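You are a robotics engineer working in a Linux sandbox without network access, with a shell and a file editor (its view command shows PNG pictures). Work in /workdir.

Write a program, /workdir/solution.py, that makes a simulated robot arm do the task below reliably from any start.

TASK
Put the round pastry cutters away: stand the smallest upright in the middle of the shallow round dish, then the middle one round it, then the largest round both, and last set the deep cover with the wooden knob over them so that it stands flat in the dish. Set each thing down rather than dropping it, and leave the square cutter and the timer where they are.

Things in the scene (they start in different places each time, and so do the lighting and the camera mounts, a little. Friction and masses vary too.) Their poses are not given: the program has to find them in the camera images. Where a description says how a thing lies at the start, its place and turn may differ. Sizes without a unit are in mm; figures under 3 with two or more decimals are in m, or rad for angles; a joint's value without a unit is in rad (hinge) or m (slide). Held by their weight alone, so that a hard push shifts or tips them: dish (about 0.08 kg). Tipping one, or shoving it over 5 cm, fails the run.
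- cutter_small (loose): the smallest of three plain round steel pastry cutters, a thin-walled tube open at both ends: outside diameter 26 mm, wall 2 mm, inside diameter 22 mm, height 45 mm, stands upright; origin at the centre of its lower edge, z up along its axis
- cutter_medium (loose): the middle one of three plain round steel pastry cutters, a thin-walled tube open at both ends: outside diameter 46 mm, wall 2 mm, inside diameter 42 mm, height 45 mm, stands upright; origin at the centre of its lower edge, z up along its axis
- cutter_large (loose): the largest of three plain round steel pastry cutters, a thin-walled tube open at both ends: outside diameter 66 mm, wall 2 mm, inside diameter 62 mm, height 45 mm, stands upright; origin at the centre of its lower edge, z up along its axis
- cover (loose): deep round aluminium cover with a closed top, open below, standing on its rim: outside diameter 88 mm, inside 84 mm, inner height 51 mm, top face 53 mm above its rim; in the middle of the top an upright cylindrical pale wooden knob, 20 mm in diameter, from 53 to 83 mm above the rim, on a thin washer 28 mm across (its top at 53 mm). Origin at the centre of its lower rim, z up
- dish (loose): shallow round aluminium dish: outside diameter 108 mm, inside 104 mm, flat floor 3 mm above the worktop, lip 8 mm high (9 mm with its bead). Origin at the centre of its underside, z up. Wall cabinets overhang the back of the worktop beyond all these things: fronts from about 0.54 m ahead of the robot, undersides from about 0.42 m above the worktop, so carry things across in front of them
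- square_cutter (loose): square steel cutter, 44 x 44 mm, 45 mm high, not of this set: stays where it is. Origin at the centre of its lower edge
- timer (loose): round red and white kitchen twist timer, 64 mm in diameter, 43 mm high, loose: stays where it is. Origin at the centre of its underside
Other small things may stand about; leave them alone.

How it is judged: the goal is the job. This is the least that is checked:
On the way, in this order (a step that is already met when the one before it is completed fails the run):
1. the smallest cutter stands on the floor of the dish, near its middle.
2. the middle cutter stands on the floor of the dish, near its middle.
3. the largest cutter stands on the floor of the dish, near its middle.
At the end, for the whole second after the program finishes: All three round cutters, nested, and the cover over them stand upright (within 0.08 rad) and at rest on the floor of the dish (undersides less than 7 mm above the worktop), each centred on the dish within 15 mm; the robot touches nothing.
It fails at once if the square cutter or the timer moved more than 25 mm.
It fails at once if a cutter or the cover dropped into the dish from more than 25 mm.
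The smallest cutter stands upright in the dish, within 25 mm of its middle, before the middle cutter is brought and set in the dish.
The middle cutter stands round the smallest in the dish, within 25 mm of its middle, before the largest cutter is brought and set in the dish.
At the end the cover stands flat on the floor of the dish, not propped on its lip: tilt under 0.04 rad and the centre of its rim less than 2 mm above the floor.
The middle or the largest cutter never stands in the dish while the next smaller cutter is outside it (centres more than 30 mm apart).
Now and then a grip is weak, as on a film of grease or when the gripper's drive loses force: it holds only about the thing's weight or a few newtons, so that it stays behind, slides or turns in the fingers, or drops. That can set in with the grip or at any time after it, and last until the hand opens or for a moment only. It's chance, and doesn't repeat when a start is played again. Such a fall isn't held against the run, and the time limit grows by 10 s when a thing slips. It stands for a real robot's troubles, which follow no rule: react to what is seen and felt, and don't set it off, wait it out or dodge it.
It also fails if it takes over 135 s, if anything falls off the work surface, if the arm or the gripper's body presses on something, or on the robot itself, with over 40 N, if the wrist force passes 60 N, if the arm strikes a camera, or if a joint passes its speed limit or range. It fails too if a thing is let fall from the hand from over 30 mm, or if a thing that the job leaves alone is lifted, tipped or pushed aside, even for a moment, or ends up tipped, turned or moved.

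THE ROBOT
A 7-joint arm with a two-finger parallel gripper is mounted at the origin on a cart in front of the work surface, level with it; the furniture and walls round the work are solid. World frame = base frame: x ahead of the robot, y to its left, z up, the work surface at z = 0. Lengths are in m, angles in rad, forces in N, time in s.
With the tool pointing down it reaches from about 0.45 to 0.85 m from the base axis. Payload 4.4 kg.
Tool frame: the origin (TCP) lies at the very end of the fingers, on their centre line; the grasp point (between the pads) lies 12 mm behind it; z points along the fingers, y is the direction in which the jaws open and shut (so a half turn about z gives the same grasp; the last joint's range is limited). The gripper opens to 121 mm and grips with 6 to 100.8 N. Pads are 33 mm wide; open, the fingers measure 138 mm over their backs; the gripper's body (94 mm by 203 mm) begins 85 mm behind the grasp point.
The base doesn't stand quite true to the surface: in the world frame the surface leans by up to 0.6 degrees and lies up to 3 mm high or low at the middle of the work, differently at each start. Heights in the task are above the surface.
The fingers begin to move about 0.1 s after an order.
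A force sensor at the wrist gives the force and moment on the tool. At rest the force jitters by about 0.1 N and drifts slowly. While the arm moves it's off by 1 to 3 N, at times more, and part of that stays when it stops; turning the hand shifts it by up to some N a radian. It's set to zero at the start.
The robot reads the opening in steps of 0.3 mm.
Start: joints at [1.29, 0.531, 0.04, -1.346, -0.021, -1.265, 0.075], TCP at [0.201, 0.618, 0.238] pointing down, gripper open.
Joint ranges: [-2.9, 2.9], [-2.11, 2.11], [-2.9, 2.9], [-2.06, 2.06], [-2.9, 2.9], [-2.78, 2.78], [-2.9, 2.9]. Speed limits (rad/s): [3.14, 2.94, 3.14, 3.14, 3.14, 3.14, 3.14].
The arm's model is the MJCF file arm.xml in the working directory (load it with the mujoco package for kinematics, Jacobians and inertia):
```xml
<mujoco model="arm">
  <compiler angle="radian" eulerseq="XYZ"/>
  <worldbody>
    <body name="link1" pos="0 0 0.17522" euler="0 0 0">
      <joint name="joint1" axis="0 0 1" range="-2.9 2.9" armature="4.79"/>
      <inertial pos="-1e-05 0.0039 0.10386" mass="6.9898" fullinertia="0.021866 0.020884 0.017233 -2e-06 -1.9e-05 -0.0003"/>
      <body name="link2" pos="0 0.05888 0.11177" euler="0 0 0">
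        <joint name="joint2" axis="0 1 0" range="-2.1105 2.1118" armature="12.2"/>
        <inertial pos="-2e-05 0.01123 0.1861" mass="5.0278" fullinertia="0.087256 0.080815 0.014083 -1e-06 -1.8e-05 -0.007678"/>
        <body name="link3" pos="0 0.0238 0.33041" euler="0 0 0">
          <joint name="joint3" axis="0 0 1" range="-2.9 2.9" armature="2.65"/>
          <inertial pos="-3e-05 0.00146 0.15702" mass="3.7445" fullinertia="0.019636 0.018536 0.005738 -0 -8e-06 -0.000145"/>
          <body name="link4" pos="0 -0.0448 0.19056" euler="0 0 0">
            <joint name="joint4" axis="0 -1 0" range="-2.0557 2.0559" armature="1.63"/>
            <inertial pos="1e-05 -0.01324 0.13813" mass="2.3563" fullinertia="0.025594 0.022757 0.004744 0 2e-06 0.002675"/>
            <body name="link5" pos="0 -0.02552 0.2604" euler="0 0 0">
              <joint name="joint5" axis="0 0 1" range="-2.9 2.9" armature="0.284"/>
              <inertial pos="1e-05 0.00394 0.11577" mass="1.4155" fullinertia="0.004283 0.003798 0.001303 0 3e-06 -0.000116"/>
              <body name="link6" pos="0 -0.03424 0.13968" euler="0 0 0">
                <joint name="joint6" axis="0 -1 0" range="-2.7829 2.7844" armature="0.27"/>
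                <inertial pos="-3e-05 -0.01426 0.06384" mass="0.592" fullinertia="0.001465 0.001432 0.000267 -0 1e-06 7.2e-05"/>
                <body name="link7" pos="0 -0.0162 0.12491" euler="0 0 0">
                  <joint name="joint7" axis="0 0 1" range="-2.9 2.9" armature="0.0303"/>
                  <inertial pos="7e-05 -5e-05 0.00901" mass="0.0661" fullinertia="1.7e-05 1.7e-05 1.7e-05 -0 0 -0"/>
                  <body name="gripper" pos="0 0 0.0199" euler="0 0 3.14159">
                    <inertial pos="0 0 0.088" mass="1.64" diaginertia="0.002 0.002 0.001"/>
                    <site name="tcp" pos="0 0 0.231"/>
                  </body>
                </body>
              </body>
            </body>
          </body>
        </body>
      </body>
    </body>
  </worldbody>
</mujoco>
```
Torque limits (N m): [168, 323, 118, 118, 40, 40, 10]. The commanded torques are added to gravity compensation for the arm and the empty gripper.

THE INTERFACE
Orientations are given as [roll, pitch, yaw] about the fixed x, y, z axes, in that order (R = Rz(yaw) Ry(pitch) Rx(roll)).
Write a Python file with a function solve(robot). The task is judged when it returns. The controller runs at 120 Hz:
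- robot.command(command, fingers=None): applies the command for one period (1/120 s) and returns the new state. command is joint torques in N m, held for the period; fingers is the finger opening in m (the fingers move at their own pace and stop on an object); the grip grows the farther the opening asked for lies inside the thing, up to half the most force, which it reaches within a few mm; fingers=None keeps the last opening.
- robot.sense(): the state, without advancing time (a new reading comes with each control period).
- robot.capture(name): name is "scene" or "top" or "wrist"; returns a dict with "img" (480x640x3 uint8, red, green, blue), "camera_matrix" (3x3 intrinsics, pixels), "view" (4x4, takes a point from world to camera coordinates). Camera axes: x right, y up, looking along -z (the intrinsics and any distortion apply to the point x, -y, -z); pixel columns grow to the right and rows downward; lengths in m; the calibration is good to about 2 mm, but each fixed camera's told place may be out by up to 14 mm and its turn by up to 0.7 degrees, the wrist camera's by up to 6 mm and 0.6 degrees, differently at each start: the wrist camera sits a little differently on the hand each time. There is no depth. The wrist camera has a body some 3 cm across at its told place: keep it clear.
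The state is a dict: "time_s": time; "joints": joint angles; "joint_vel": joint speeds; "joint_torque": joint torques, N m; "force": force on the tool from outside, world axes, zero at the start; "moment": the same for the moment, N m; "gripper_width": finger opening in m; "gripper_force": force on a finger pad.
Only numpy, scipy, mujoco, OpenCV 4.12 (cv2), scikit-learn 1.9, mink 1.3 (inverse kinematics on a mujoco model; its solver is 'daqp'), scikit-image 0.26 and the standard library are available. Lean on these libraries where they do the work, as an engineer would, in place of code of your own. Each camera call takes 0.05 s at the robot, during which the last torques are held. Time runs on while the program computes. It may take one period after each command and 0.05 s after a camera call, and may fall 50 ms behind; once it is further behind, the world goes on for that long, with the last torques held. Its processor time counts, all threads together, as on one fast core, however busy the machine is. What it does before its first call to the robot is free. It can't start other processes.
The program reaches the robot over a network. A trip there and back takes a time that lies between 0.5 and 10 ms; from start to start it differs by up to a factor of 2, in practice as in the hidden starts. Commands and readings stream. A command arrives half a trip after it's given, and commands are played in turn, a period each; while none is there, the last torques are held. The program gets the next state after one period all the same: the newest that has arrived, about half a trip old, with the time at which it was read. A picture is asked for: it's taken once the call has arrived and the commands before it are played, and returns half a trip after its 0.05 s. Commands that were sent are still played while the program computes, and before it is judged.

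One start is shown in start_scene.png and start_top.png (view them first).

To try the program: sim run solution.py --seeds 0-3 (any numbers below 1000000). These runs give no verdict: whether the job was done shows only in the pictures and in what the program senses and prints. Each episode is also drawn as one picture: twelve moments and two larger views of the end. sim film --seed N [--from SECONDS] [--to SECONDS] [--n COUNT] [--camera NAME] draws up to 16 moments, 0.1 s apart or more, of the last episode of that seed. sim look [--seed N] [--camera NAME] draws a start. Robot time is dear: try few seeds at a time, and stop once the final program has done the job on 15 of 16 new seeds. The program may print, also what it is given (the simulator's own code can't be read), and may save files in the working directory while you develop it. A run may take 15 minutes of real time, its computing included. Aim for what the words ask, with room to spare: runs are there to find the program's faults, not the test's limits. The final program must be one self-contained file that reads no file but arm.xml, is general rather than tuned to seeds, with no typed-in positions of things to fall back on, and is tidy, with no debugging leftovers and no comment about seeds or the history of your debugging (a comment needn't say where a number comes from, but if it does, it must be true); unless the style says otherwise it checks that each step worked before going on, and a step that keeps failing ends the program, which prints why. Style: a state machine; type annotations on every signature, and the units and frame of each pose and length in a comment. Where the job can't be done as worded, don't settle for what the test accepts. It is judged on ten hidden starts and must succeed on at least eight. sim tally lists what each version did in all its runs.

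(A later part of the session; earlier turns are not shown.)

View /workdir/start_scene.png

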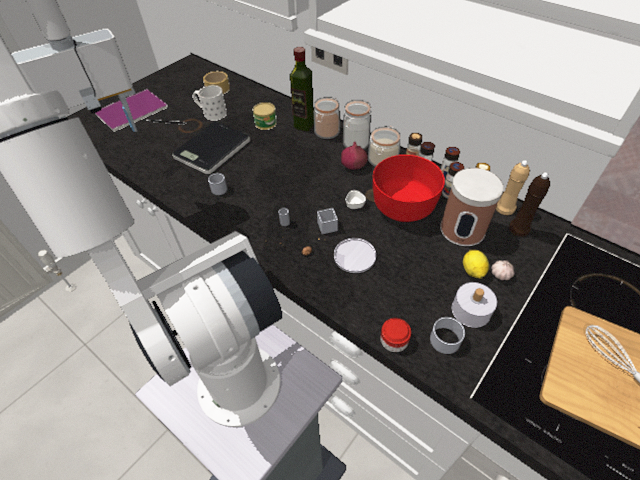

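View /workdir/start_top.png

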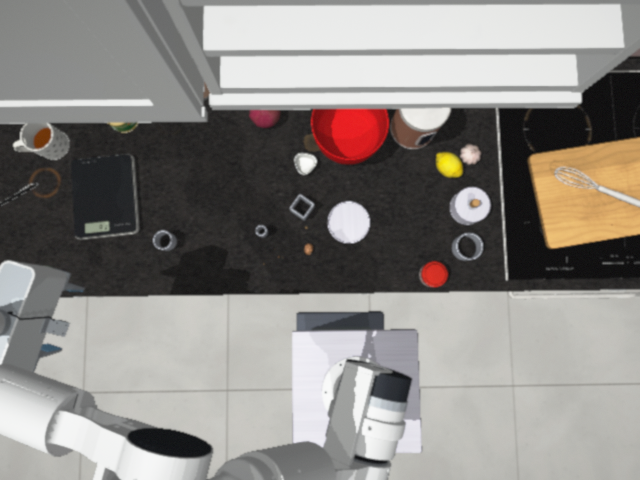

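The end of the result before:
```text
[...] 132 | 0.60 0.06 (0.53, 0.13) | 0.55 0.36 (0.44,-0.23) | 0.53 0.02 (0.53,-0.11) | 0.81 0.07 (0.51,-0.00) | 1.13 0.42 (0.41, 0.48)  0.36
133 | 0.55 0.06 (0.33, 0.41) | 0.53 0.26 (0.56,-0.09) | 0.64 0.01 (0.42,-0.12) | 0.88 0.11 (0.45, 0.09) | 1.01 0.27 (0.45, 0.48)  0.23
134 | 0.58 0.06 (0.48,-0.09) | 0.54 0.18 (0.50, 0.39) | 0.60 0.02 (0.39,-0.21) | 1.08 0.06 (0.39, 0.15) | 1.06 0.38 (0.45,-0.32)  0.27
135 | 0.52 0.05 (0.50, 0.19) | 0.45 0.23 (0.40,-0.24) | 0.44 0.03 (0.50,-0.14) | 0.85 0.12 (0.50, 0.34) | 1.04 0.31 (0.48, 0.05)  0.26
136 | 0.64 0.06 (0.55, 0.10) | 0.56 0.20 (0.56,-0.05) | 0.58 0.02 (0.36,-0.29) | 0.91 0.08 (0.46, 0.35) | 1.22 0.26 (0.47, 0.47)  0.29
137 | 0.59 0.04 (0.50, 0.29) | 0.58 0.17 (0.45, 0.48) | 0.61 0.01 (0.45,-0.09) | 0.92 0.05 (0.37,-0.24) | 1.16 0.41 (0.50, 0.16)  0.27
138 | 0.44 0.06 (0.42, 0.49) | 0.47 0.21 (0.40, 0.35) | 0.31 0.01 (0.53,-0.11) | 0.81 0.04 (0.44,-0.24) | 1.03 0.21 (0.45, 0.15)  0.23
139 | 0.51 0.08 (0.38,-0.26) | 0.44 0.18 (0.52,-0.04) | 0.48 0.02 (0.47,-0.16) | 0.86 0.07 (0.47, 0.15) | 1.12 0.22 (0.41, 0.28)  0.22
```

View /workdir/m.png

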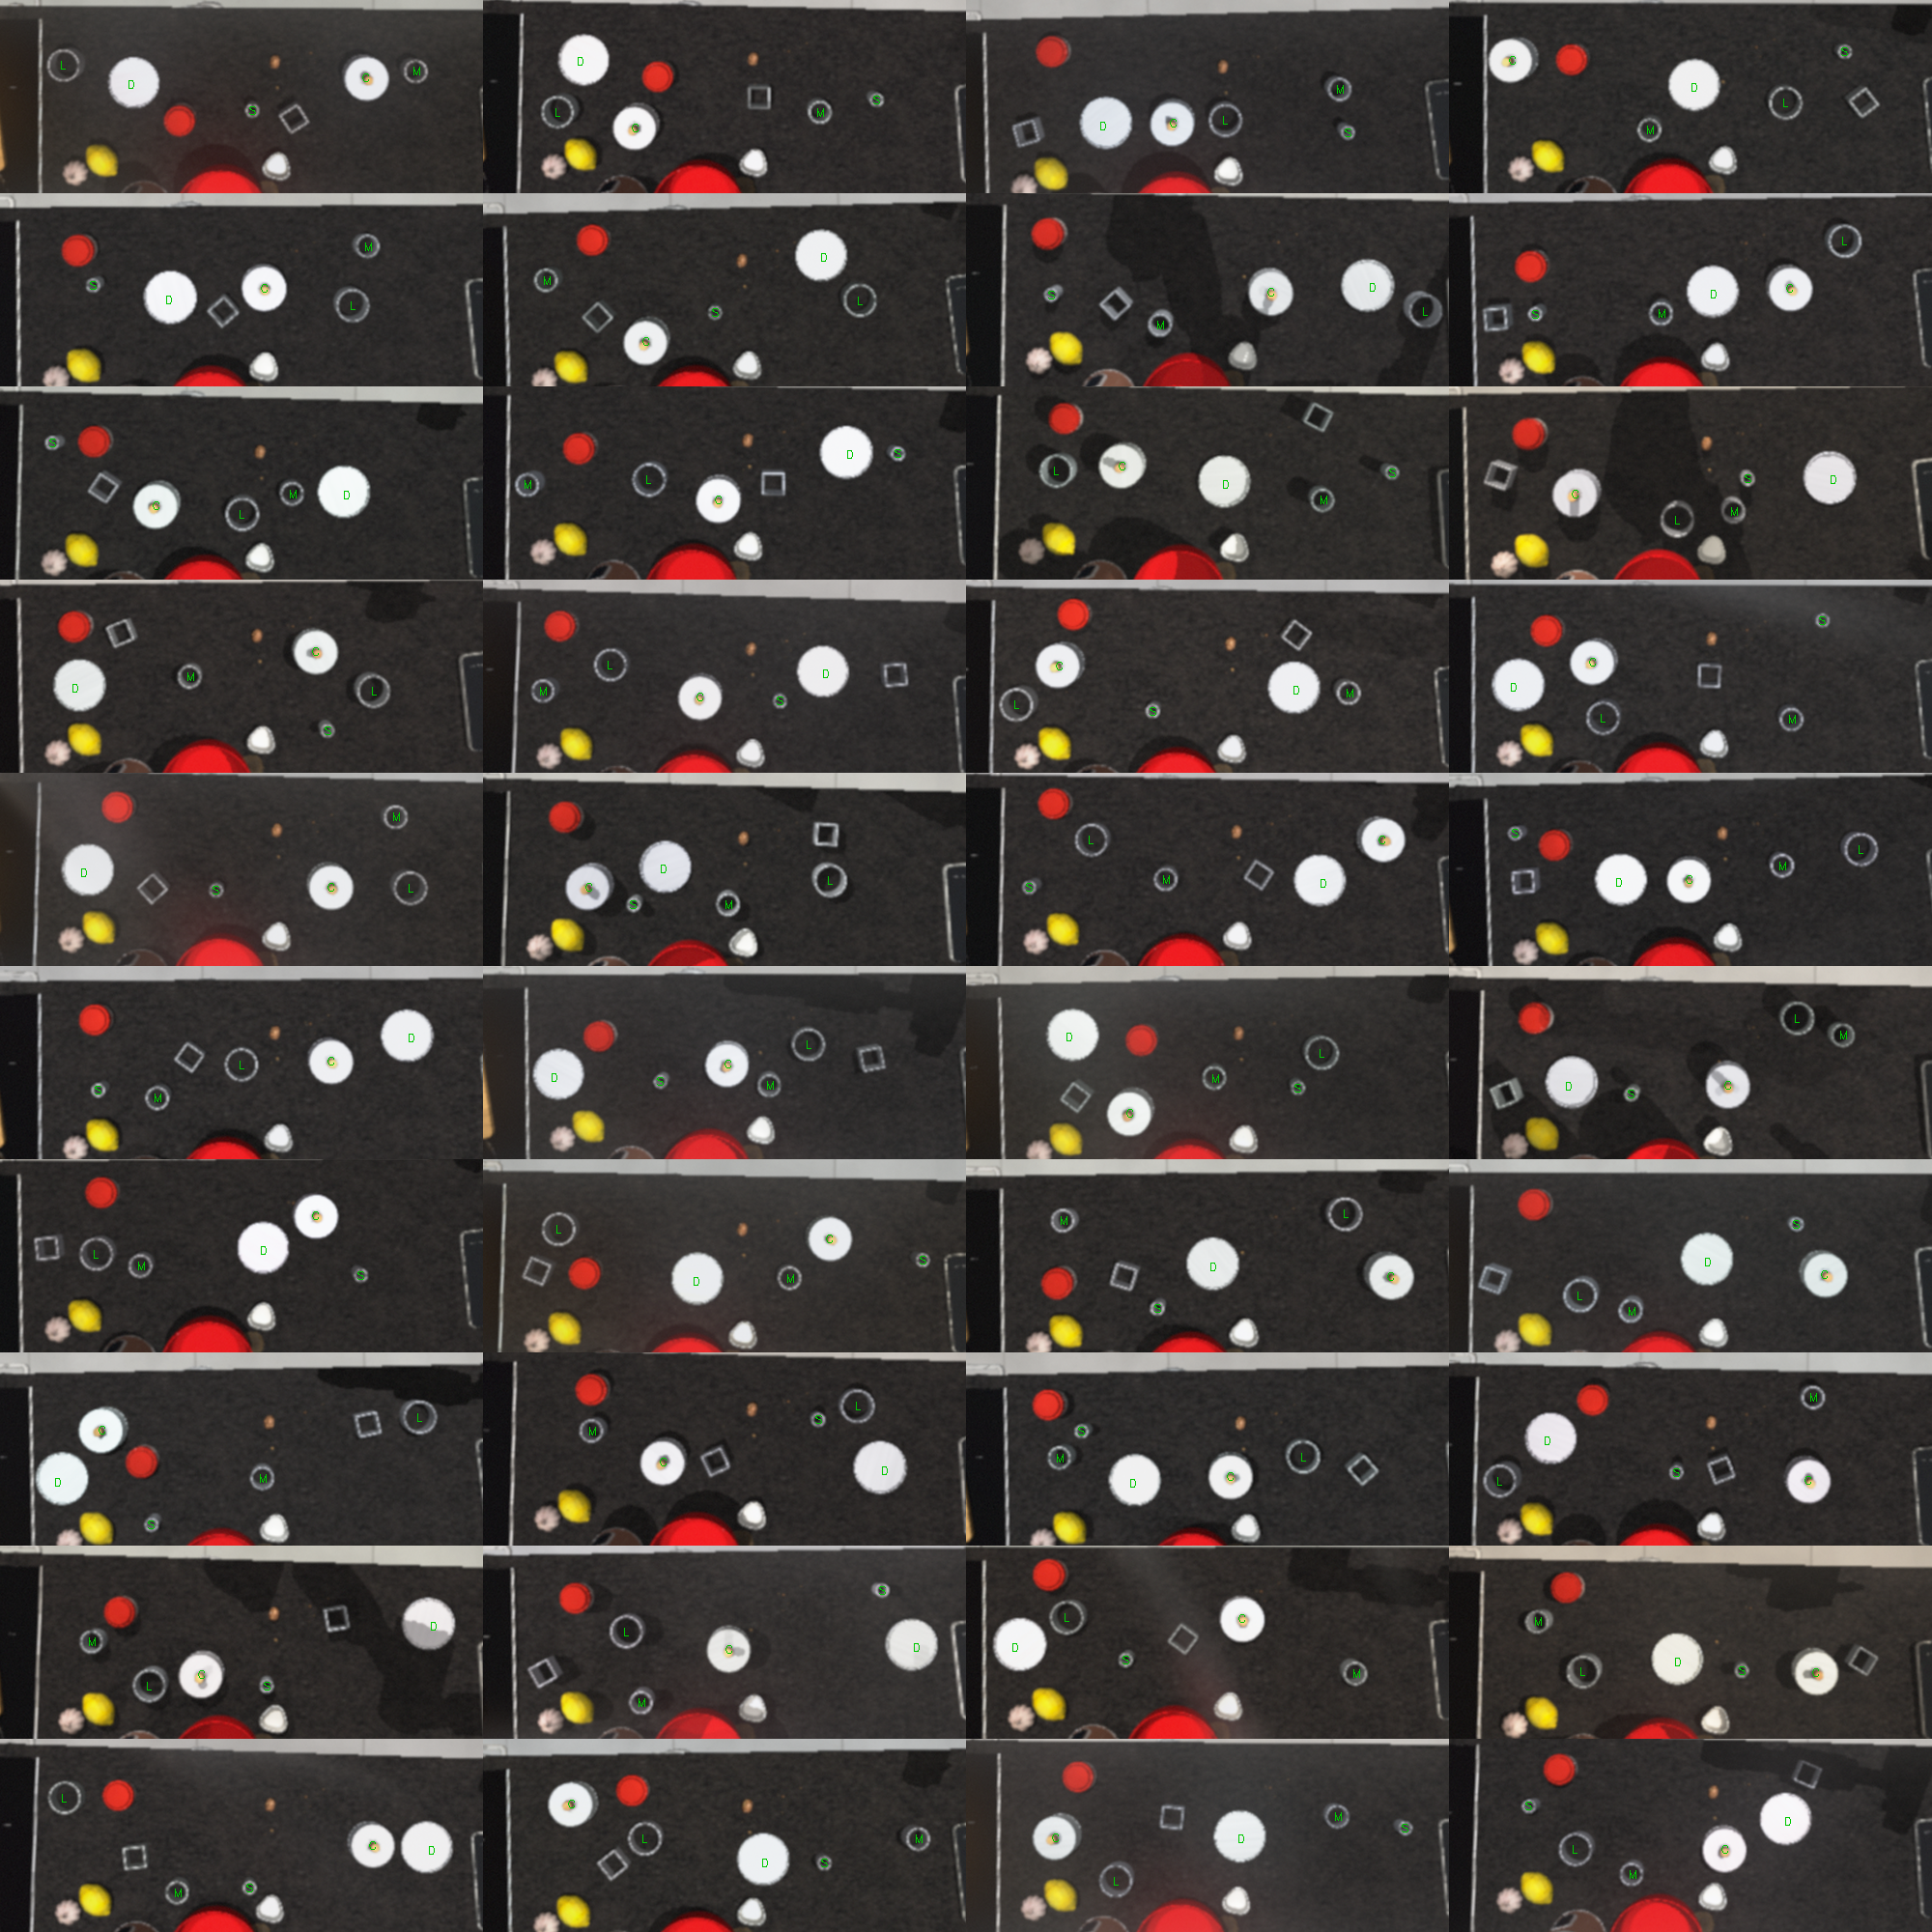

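```bash
cd /workdir; cat > p1.py <<'E'
import numpy as np, pickle, time, cv2, mujoco, mink
from scipy.spatial.transform import Rotation as Rot
DT=1/120
def rot(p): return Rot.from_euler('xyz',[np.pi,-p[4],p[3]]).as_matrix()
def wrist(p): return p[:3]-0.376*rot(p)[:,2]
def swivel(p):
    d=np.linalg.norm(wrist(p)-[0,0,.287]); u=np.clip((0.56-d)/0.17,0,1); return -1.0*u*u*(3-2*u)
class Arm:
    def __init__(s,robot):
        s.r=robot;s.m=mujoco.MjModel.from_xml_path('arm.xml');s.m.opt.gravity[:]=0;s.d=mujoco.MjData(s.m)
        s.cfg=mink.Configuration(s.m);s.ft=mink.FrameTask('tcp','site',1,1);s.pt=mink.PostureTask(s.m,np.array([0,0,.3,0,0,0,0]))
        s.st=robot.sense();s.q=s.st['joints'].copy();s.cfg.update(s.q);T=s.fk(s.q)
        s.p=np.r_[T[:3,3],np.arctan2(T[1,0],T[0,0]),0];s.sw=s.q[2];s.q=s.ik(s.p,s.sw);s.qd=np.zeros(7);s.I=np.zeros(7);s.log=[];s.f=.121;s.caps=[]
    def fk(s,q):
        s.d.qpos[:]=q;mujoco.mj_kinematics(s.m,s.d);T=np.eye(4);T[:3,:3]=s.d.site_xmat[0].reshape(3,3);T[:3,3]=s.d.site_xpos[0];return T
    def ik(s,p,sw):
        s.ft.set_target(mink.SE3.from_rotation_and_translation(mink.SO3.from_matrix(rot(p)),p[:3]));s.pt.set_target(np.array([0,0,sw,0,0,0,0]))
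        for i in range(2): s.cfg.integrate_inplace(mink.solve_ik(s.cfg,[s.ft,s.pt],1,'daqp',1e-8),1)
        return s.cfg.q.copy()
    def tick(s,q):
        qd=(q-s.q)/DT;qdd=np.clip((qd-s.qd)/DT,-10,10);e=s.q-s.st['joints'];ed=s.qd-s.st['joint_vel'];s.q,s.qd=q,qd
        s.I+=1500*e*DT
        s.d.qpos[:]=q;s.d.qvel[:]=qd;s.d.qacc[:]=qdd+500*e+36*ed+s.I;mujoco.mj_inverse(s.m,s.d);tau=s.d.qfrc_inverse.copy()
        s.st=s.r.command(tau,s.f);s.log.append(dict(s.st,qr=q,qdr=qd,qddr=qdd,tau=tau,p=s.p.copy(),f=s.f))
    def hold(s,t):
        for i in range(int(t/DT)): s.tick(s.q)
    def move(s,g,T=None,guard=None,lin=False):
        a=s.p.copy();g=np.array(g,float);u=np.linspace(0,1,41)[1:-1]
        W=np.array([wrist(a+(g-a)*k) for k in u]);rm=min(.42,np.hypot(*wrist(a)[:2]),np.hypot(*wrist(g)[:2]))
        b=max(0,np.max((np.sqrt(np.maximum(rm**2-W[:,1]**2,0))-W[:,0])/(4*u*(1-u))))
        if T is None:T=max(.6,1.875*np.linalg.norm(g[:3]-a[:3])/.35,1.875*abs(g[3]-a[3])/1.5,np.sqrt(5.8*np.linalg.norm(g[:3]-a[:3])/.8))
        n=int(T/DT);o=s.sw-swivel(a);F=[]
        for i in range(1,n+1):
            k=i/n
            if not lin:k=k**3*(10-15*k+6*k*k)
            s.p=a+(g-a)*k;s.p[0]+=b*4*k*(1-k);s.sw=swivel(s.p)+o*(1-k);s.tick(s.ik(s.p,s.sw))
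            F.append(s.st['force'][2])
            if guard and i>30 and F[-1]-np.median(F[-30:-10])>guard:return True
        return False
    def cap(s,n,tag):
        c=s.r.capture(n);s.caps.append(dict(c,name=n,tag=tag,T=s.fk(s.st['joints']),st=s.st));return c
def proj(c,P):
    p=(P@c['view'][:3,:3].T+c['view'][:3,3])*[1,-1,-1]
    u=p@c['camera_matrix'].T;return u[...,:2]/u[...,2:]
def find(c,R,z,ring,box,res,w):
    X,Y=np.meshgrid(np.arange(box[0]-.06,box[1]+.06,res),np.arange(box[2]-.06,box[3]+.06,res),indexing='ij')
    g=np.log(cv2.remap(c['img'],proj(c,np.stack([X,Y,0*X+z],-1)).astype(np.float32),None,cv2.INTER_CUBIC).min(2).astype(np.float32)+20)
    S=[]
    for a in np.arange(16)*np.pi/8:
        f=lambda r:cv2.warpAffine(g,np.array([[1,0,-r*np.sin(a)/res],[0,1,-r*np.cos(a)/res]]),g.shape[::-1],borderMode=cv2.BORDER_REPLICATE)
        S.append(f(R-.001)-.5*(f(R-.001-w)+f(R-.001+w)) if ring else f(R-w)-f(R+w))
    S=np.array(S);S=S.mean(0)-.7*S.std(0);S[(X<box[0])|(X>box[1])|(Y<box[2])|(Y>box[3])]=-9
    i=np.unravel_index(S.argmax(),S.shape);return np.array([X[i],Y[i]]),S[i]
TH=[(.013,.045,1),(.023,.045,1),(.033,.045,1),(.044,.053,0),(.054,.009,0)]
def solve(robot):
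    A=Arm(robot)
    try: run(A)
    finally: pickle.dump((A.log,A.caps),open('data/p1_%d.pkl'%int(time.time()),'wb'))
def run(A):
    top=A.cap('top','start');A.cap('scene','start')
    P=[find(top,*t,(.27,.62,-.4,.55),.002,.005)[0] for t in TH];print(P)
    def fine(k,tag):
        A.hold(.3);c=A.cap('wrist',tag);p=P[k];r,s=find(c,*TH[k],(p[0]-.03,p[0]+.03,p[1]-.03,p[1]+.03),.001,.002);print(tag,r,s);A.hold(.1);return r
    tilt=lambda p:np.arcsin(max(0,p[0]-.48)/.376)
    A.move([*P[4],.12,0,0]);D=[fine(4,'dish')]
    for y in(-1.3,1.0):
        A.move([*D[0],.12,y,0]);D.append(fine(4,'dish'));A.cap('top','arm');A.cap('scene','arm')
    D=D[0]
    for k in range(4):
        t=tilt(P[k]);A.f=[.05,.07,.09,.05][k];h=[.016,.016,.016,.061][k]
        A.move([*P[k],.12,0,t]);p=fine(k,'hover%d'%k)
        A.move([*p,h,0,t]);A.hold(.2);A.cap('wrist','pre%d'%k);A.cap('top','arm');A.cap('scene','arm');A.f=[.026,.046,.066,.02][k]-.01;A.hold(1.);A.cap('wrist','grip%d'%k)
        print('grip',A.st['gripper_width'],A.st['gripper_force'])
        z=h+(.095 if k<3 else .07)
        A.move([*p,z,0,t]);A.hold(.3);A.cap('wrist','lift%d'%k)
        A.move([*D,z,0,t]);A.hold(.3);A.cap('wrist','over%d'%k)
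        A.move([*D,h+.06,0,t]);A.hold(.2);A.cap('wrist','near%d'%k)
        print(A.move([*D,h-.008,0,t],2.5,4,True),A.p);A.hold(.3);A.cap('wrist','down%d'%k)
        A.f=[.04,.06,.08,.04][k];A.hold(.7);A.cap('wrist','open%d'%k);A.move([*D,.13,0,t]);A.hold(.2);A.cap('wrist','after%d'%k)
E
sim run p1.py --seeds 0
```

```text
seed 0: ran (68.35 s, 0.72 s of it while the program computed)
  peaks (forces smoothed over 0.04 s; joint_speed as a share of its limit): {'wrist_N': 10.45, 'joint_speed': 0.58}
  printed:
    [array([0.554, 0.234]), array([0.434, 0.314]), array([0.5  , 0.064]), array([ 0.458, -0.102]), array([ 0.404, -0.268])]
    dish [ 0.397 -0.266] 1.2180502
    dish [ 0.401 -0.263] 1.214461
    dish [ 0.397 -0.269] 1.2900811
    hover0 [0.54  0.234] 0.49527198
    grip 0.025443 50.388736882669036
    True [ 0.397      -0.266       0.01593333  0.          0.1981017 ]
    hover1 [0.42  0.313] 0.4402606
    grip 0.044461 50.386733729596926
    True [ 0.397      -0.266       0.01570667  0.          0.        ]
    hover2 [0.489 0.065] 0.43033242
    grip 0.066306 50.39074558066204
    True [ 0.397      -0.266       0.01865333  0.          0.0532166 ]
    hover3 [ 0.45  -0.099] 0.3245494
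    grip 0.019018 50.39333636057563
    True [ 0.397      -0.266       0.06297333  0.          0.        ]
seed 0 drawn, picture: /workdir/pics/film_2_0.png
1 run
```

View /workdir/pics/film_2_0.png

```bash
cd /workdir; python -c "import matplotlib; print(matplotlib.__version__)"; cat > a1.py <<'E'
import pickle,glob,numpy as np,cv2
log,caps=pickle.load(open(sorted(glob.glob('data/p1_*'))[-1],'rb'))
W=[c for c in caps if c['name']=='wrist']
def tile(cs,n,crop=None,sc=1):
    o=[]
    for c in cs:
        im=c['img'][:,:,::-1]
        if crop: im=im[crop]
        im=cv2.resize(im,None,fx=sc,fy=sc,interpolation=cv2.INTER_CUBIC);cv2.putText(im,c['tag'],(4,14),0,.5,(0,255,255));o.append(im)
    while len(o)%n:o.append(o[0]*0)
    return np.vstack([np.hstack(o[i:i+n]) for i in range(0,len(o),n)])
cv2.imwrite('m.png',tile([c for c in W if c['tag'][:4] not in('open','near')],6,np.s_[130:380,180:480],1.1))
cv2.imwrite('m2.png',tile([c for c in caps if c['tag']=='arm'],3))
E
python a1.py
```

View /workdir/m.png

View /workdir/m2.png

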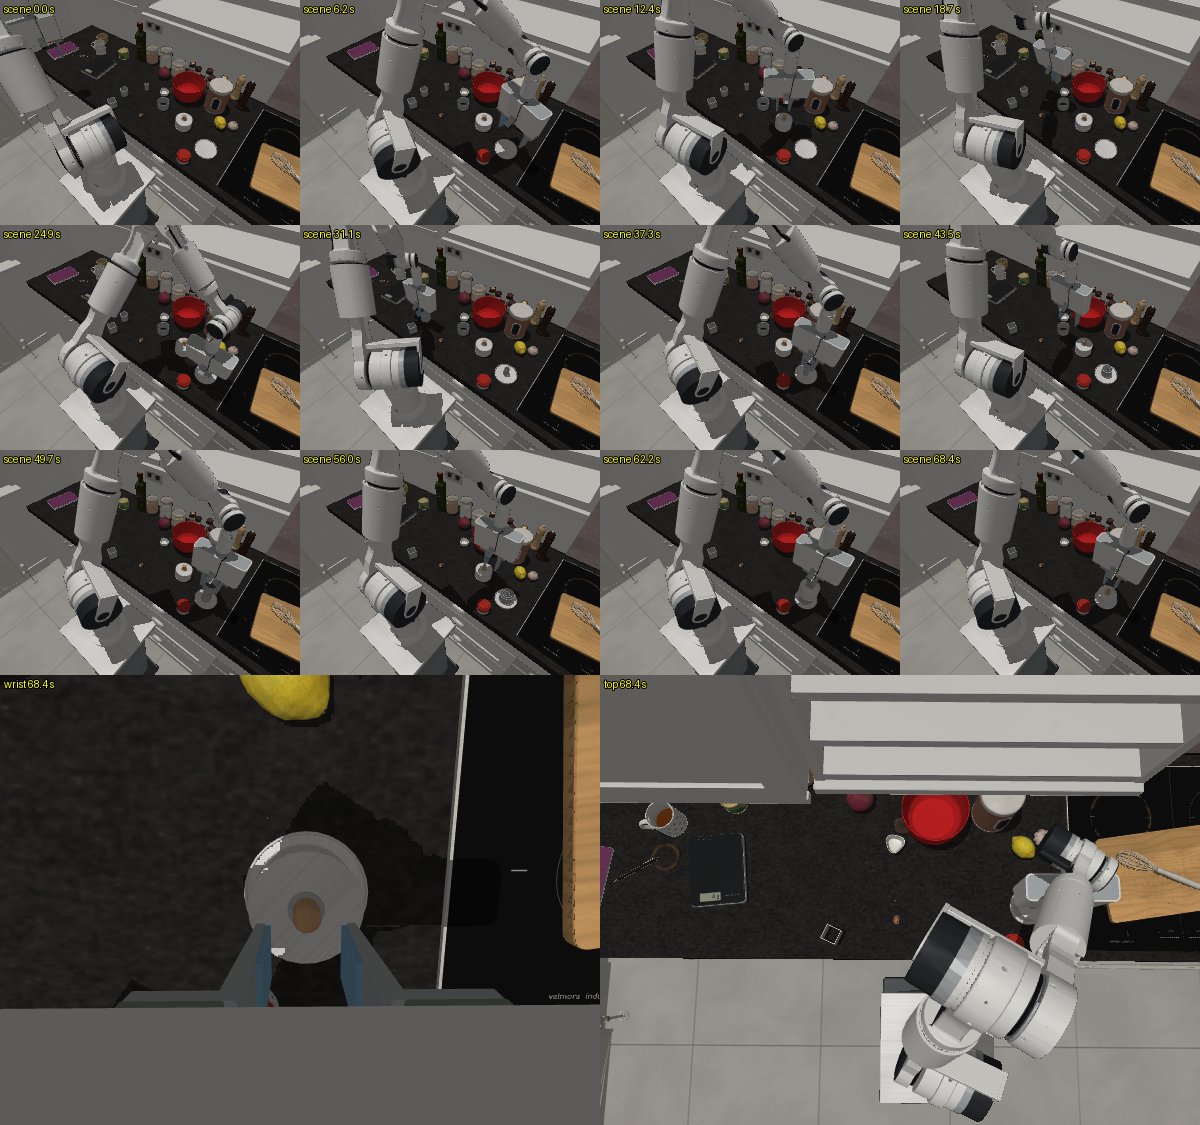

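```text
Traceback (most recent call last):
  File "<string>", line 1, in <module>
    import matplotlib; print(matplotlib.__version__)
    ^^^^^^^^^^^^^^^^^
ModuleNotFoundError: No module named 'matplotlib'
```

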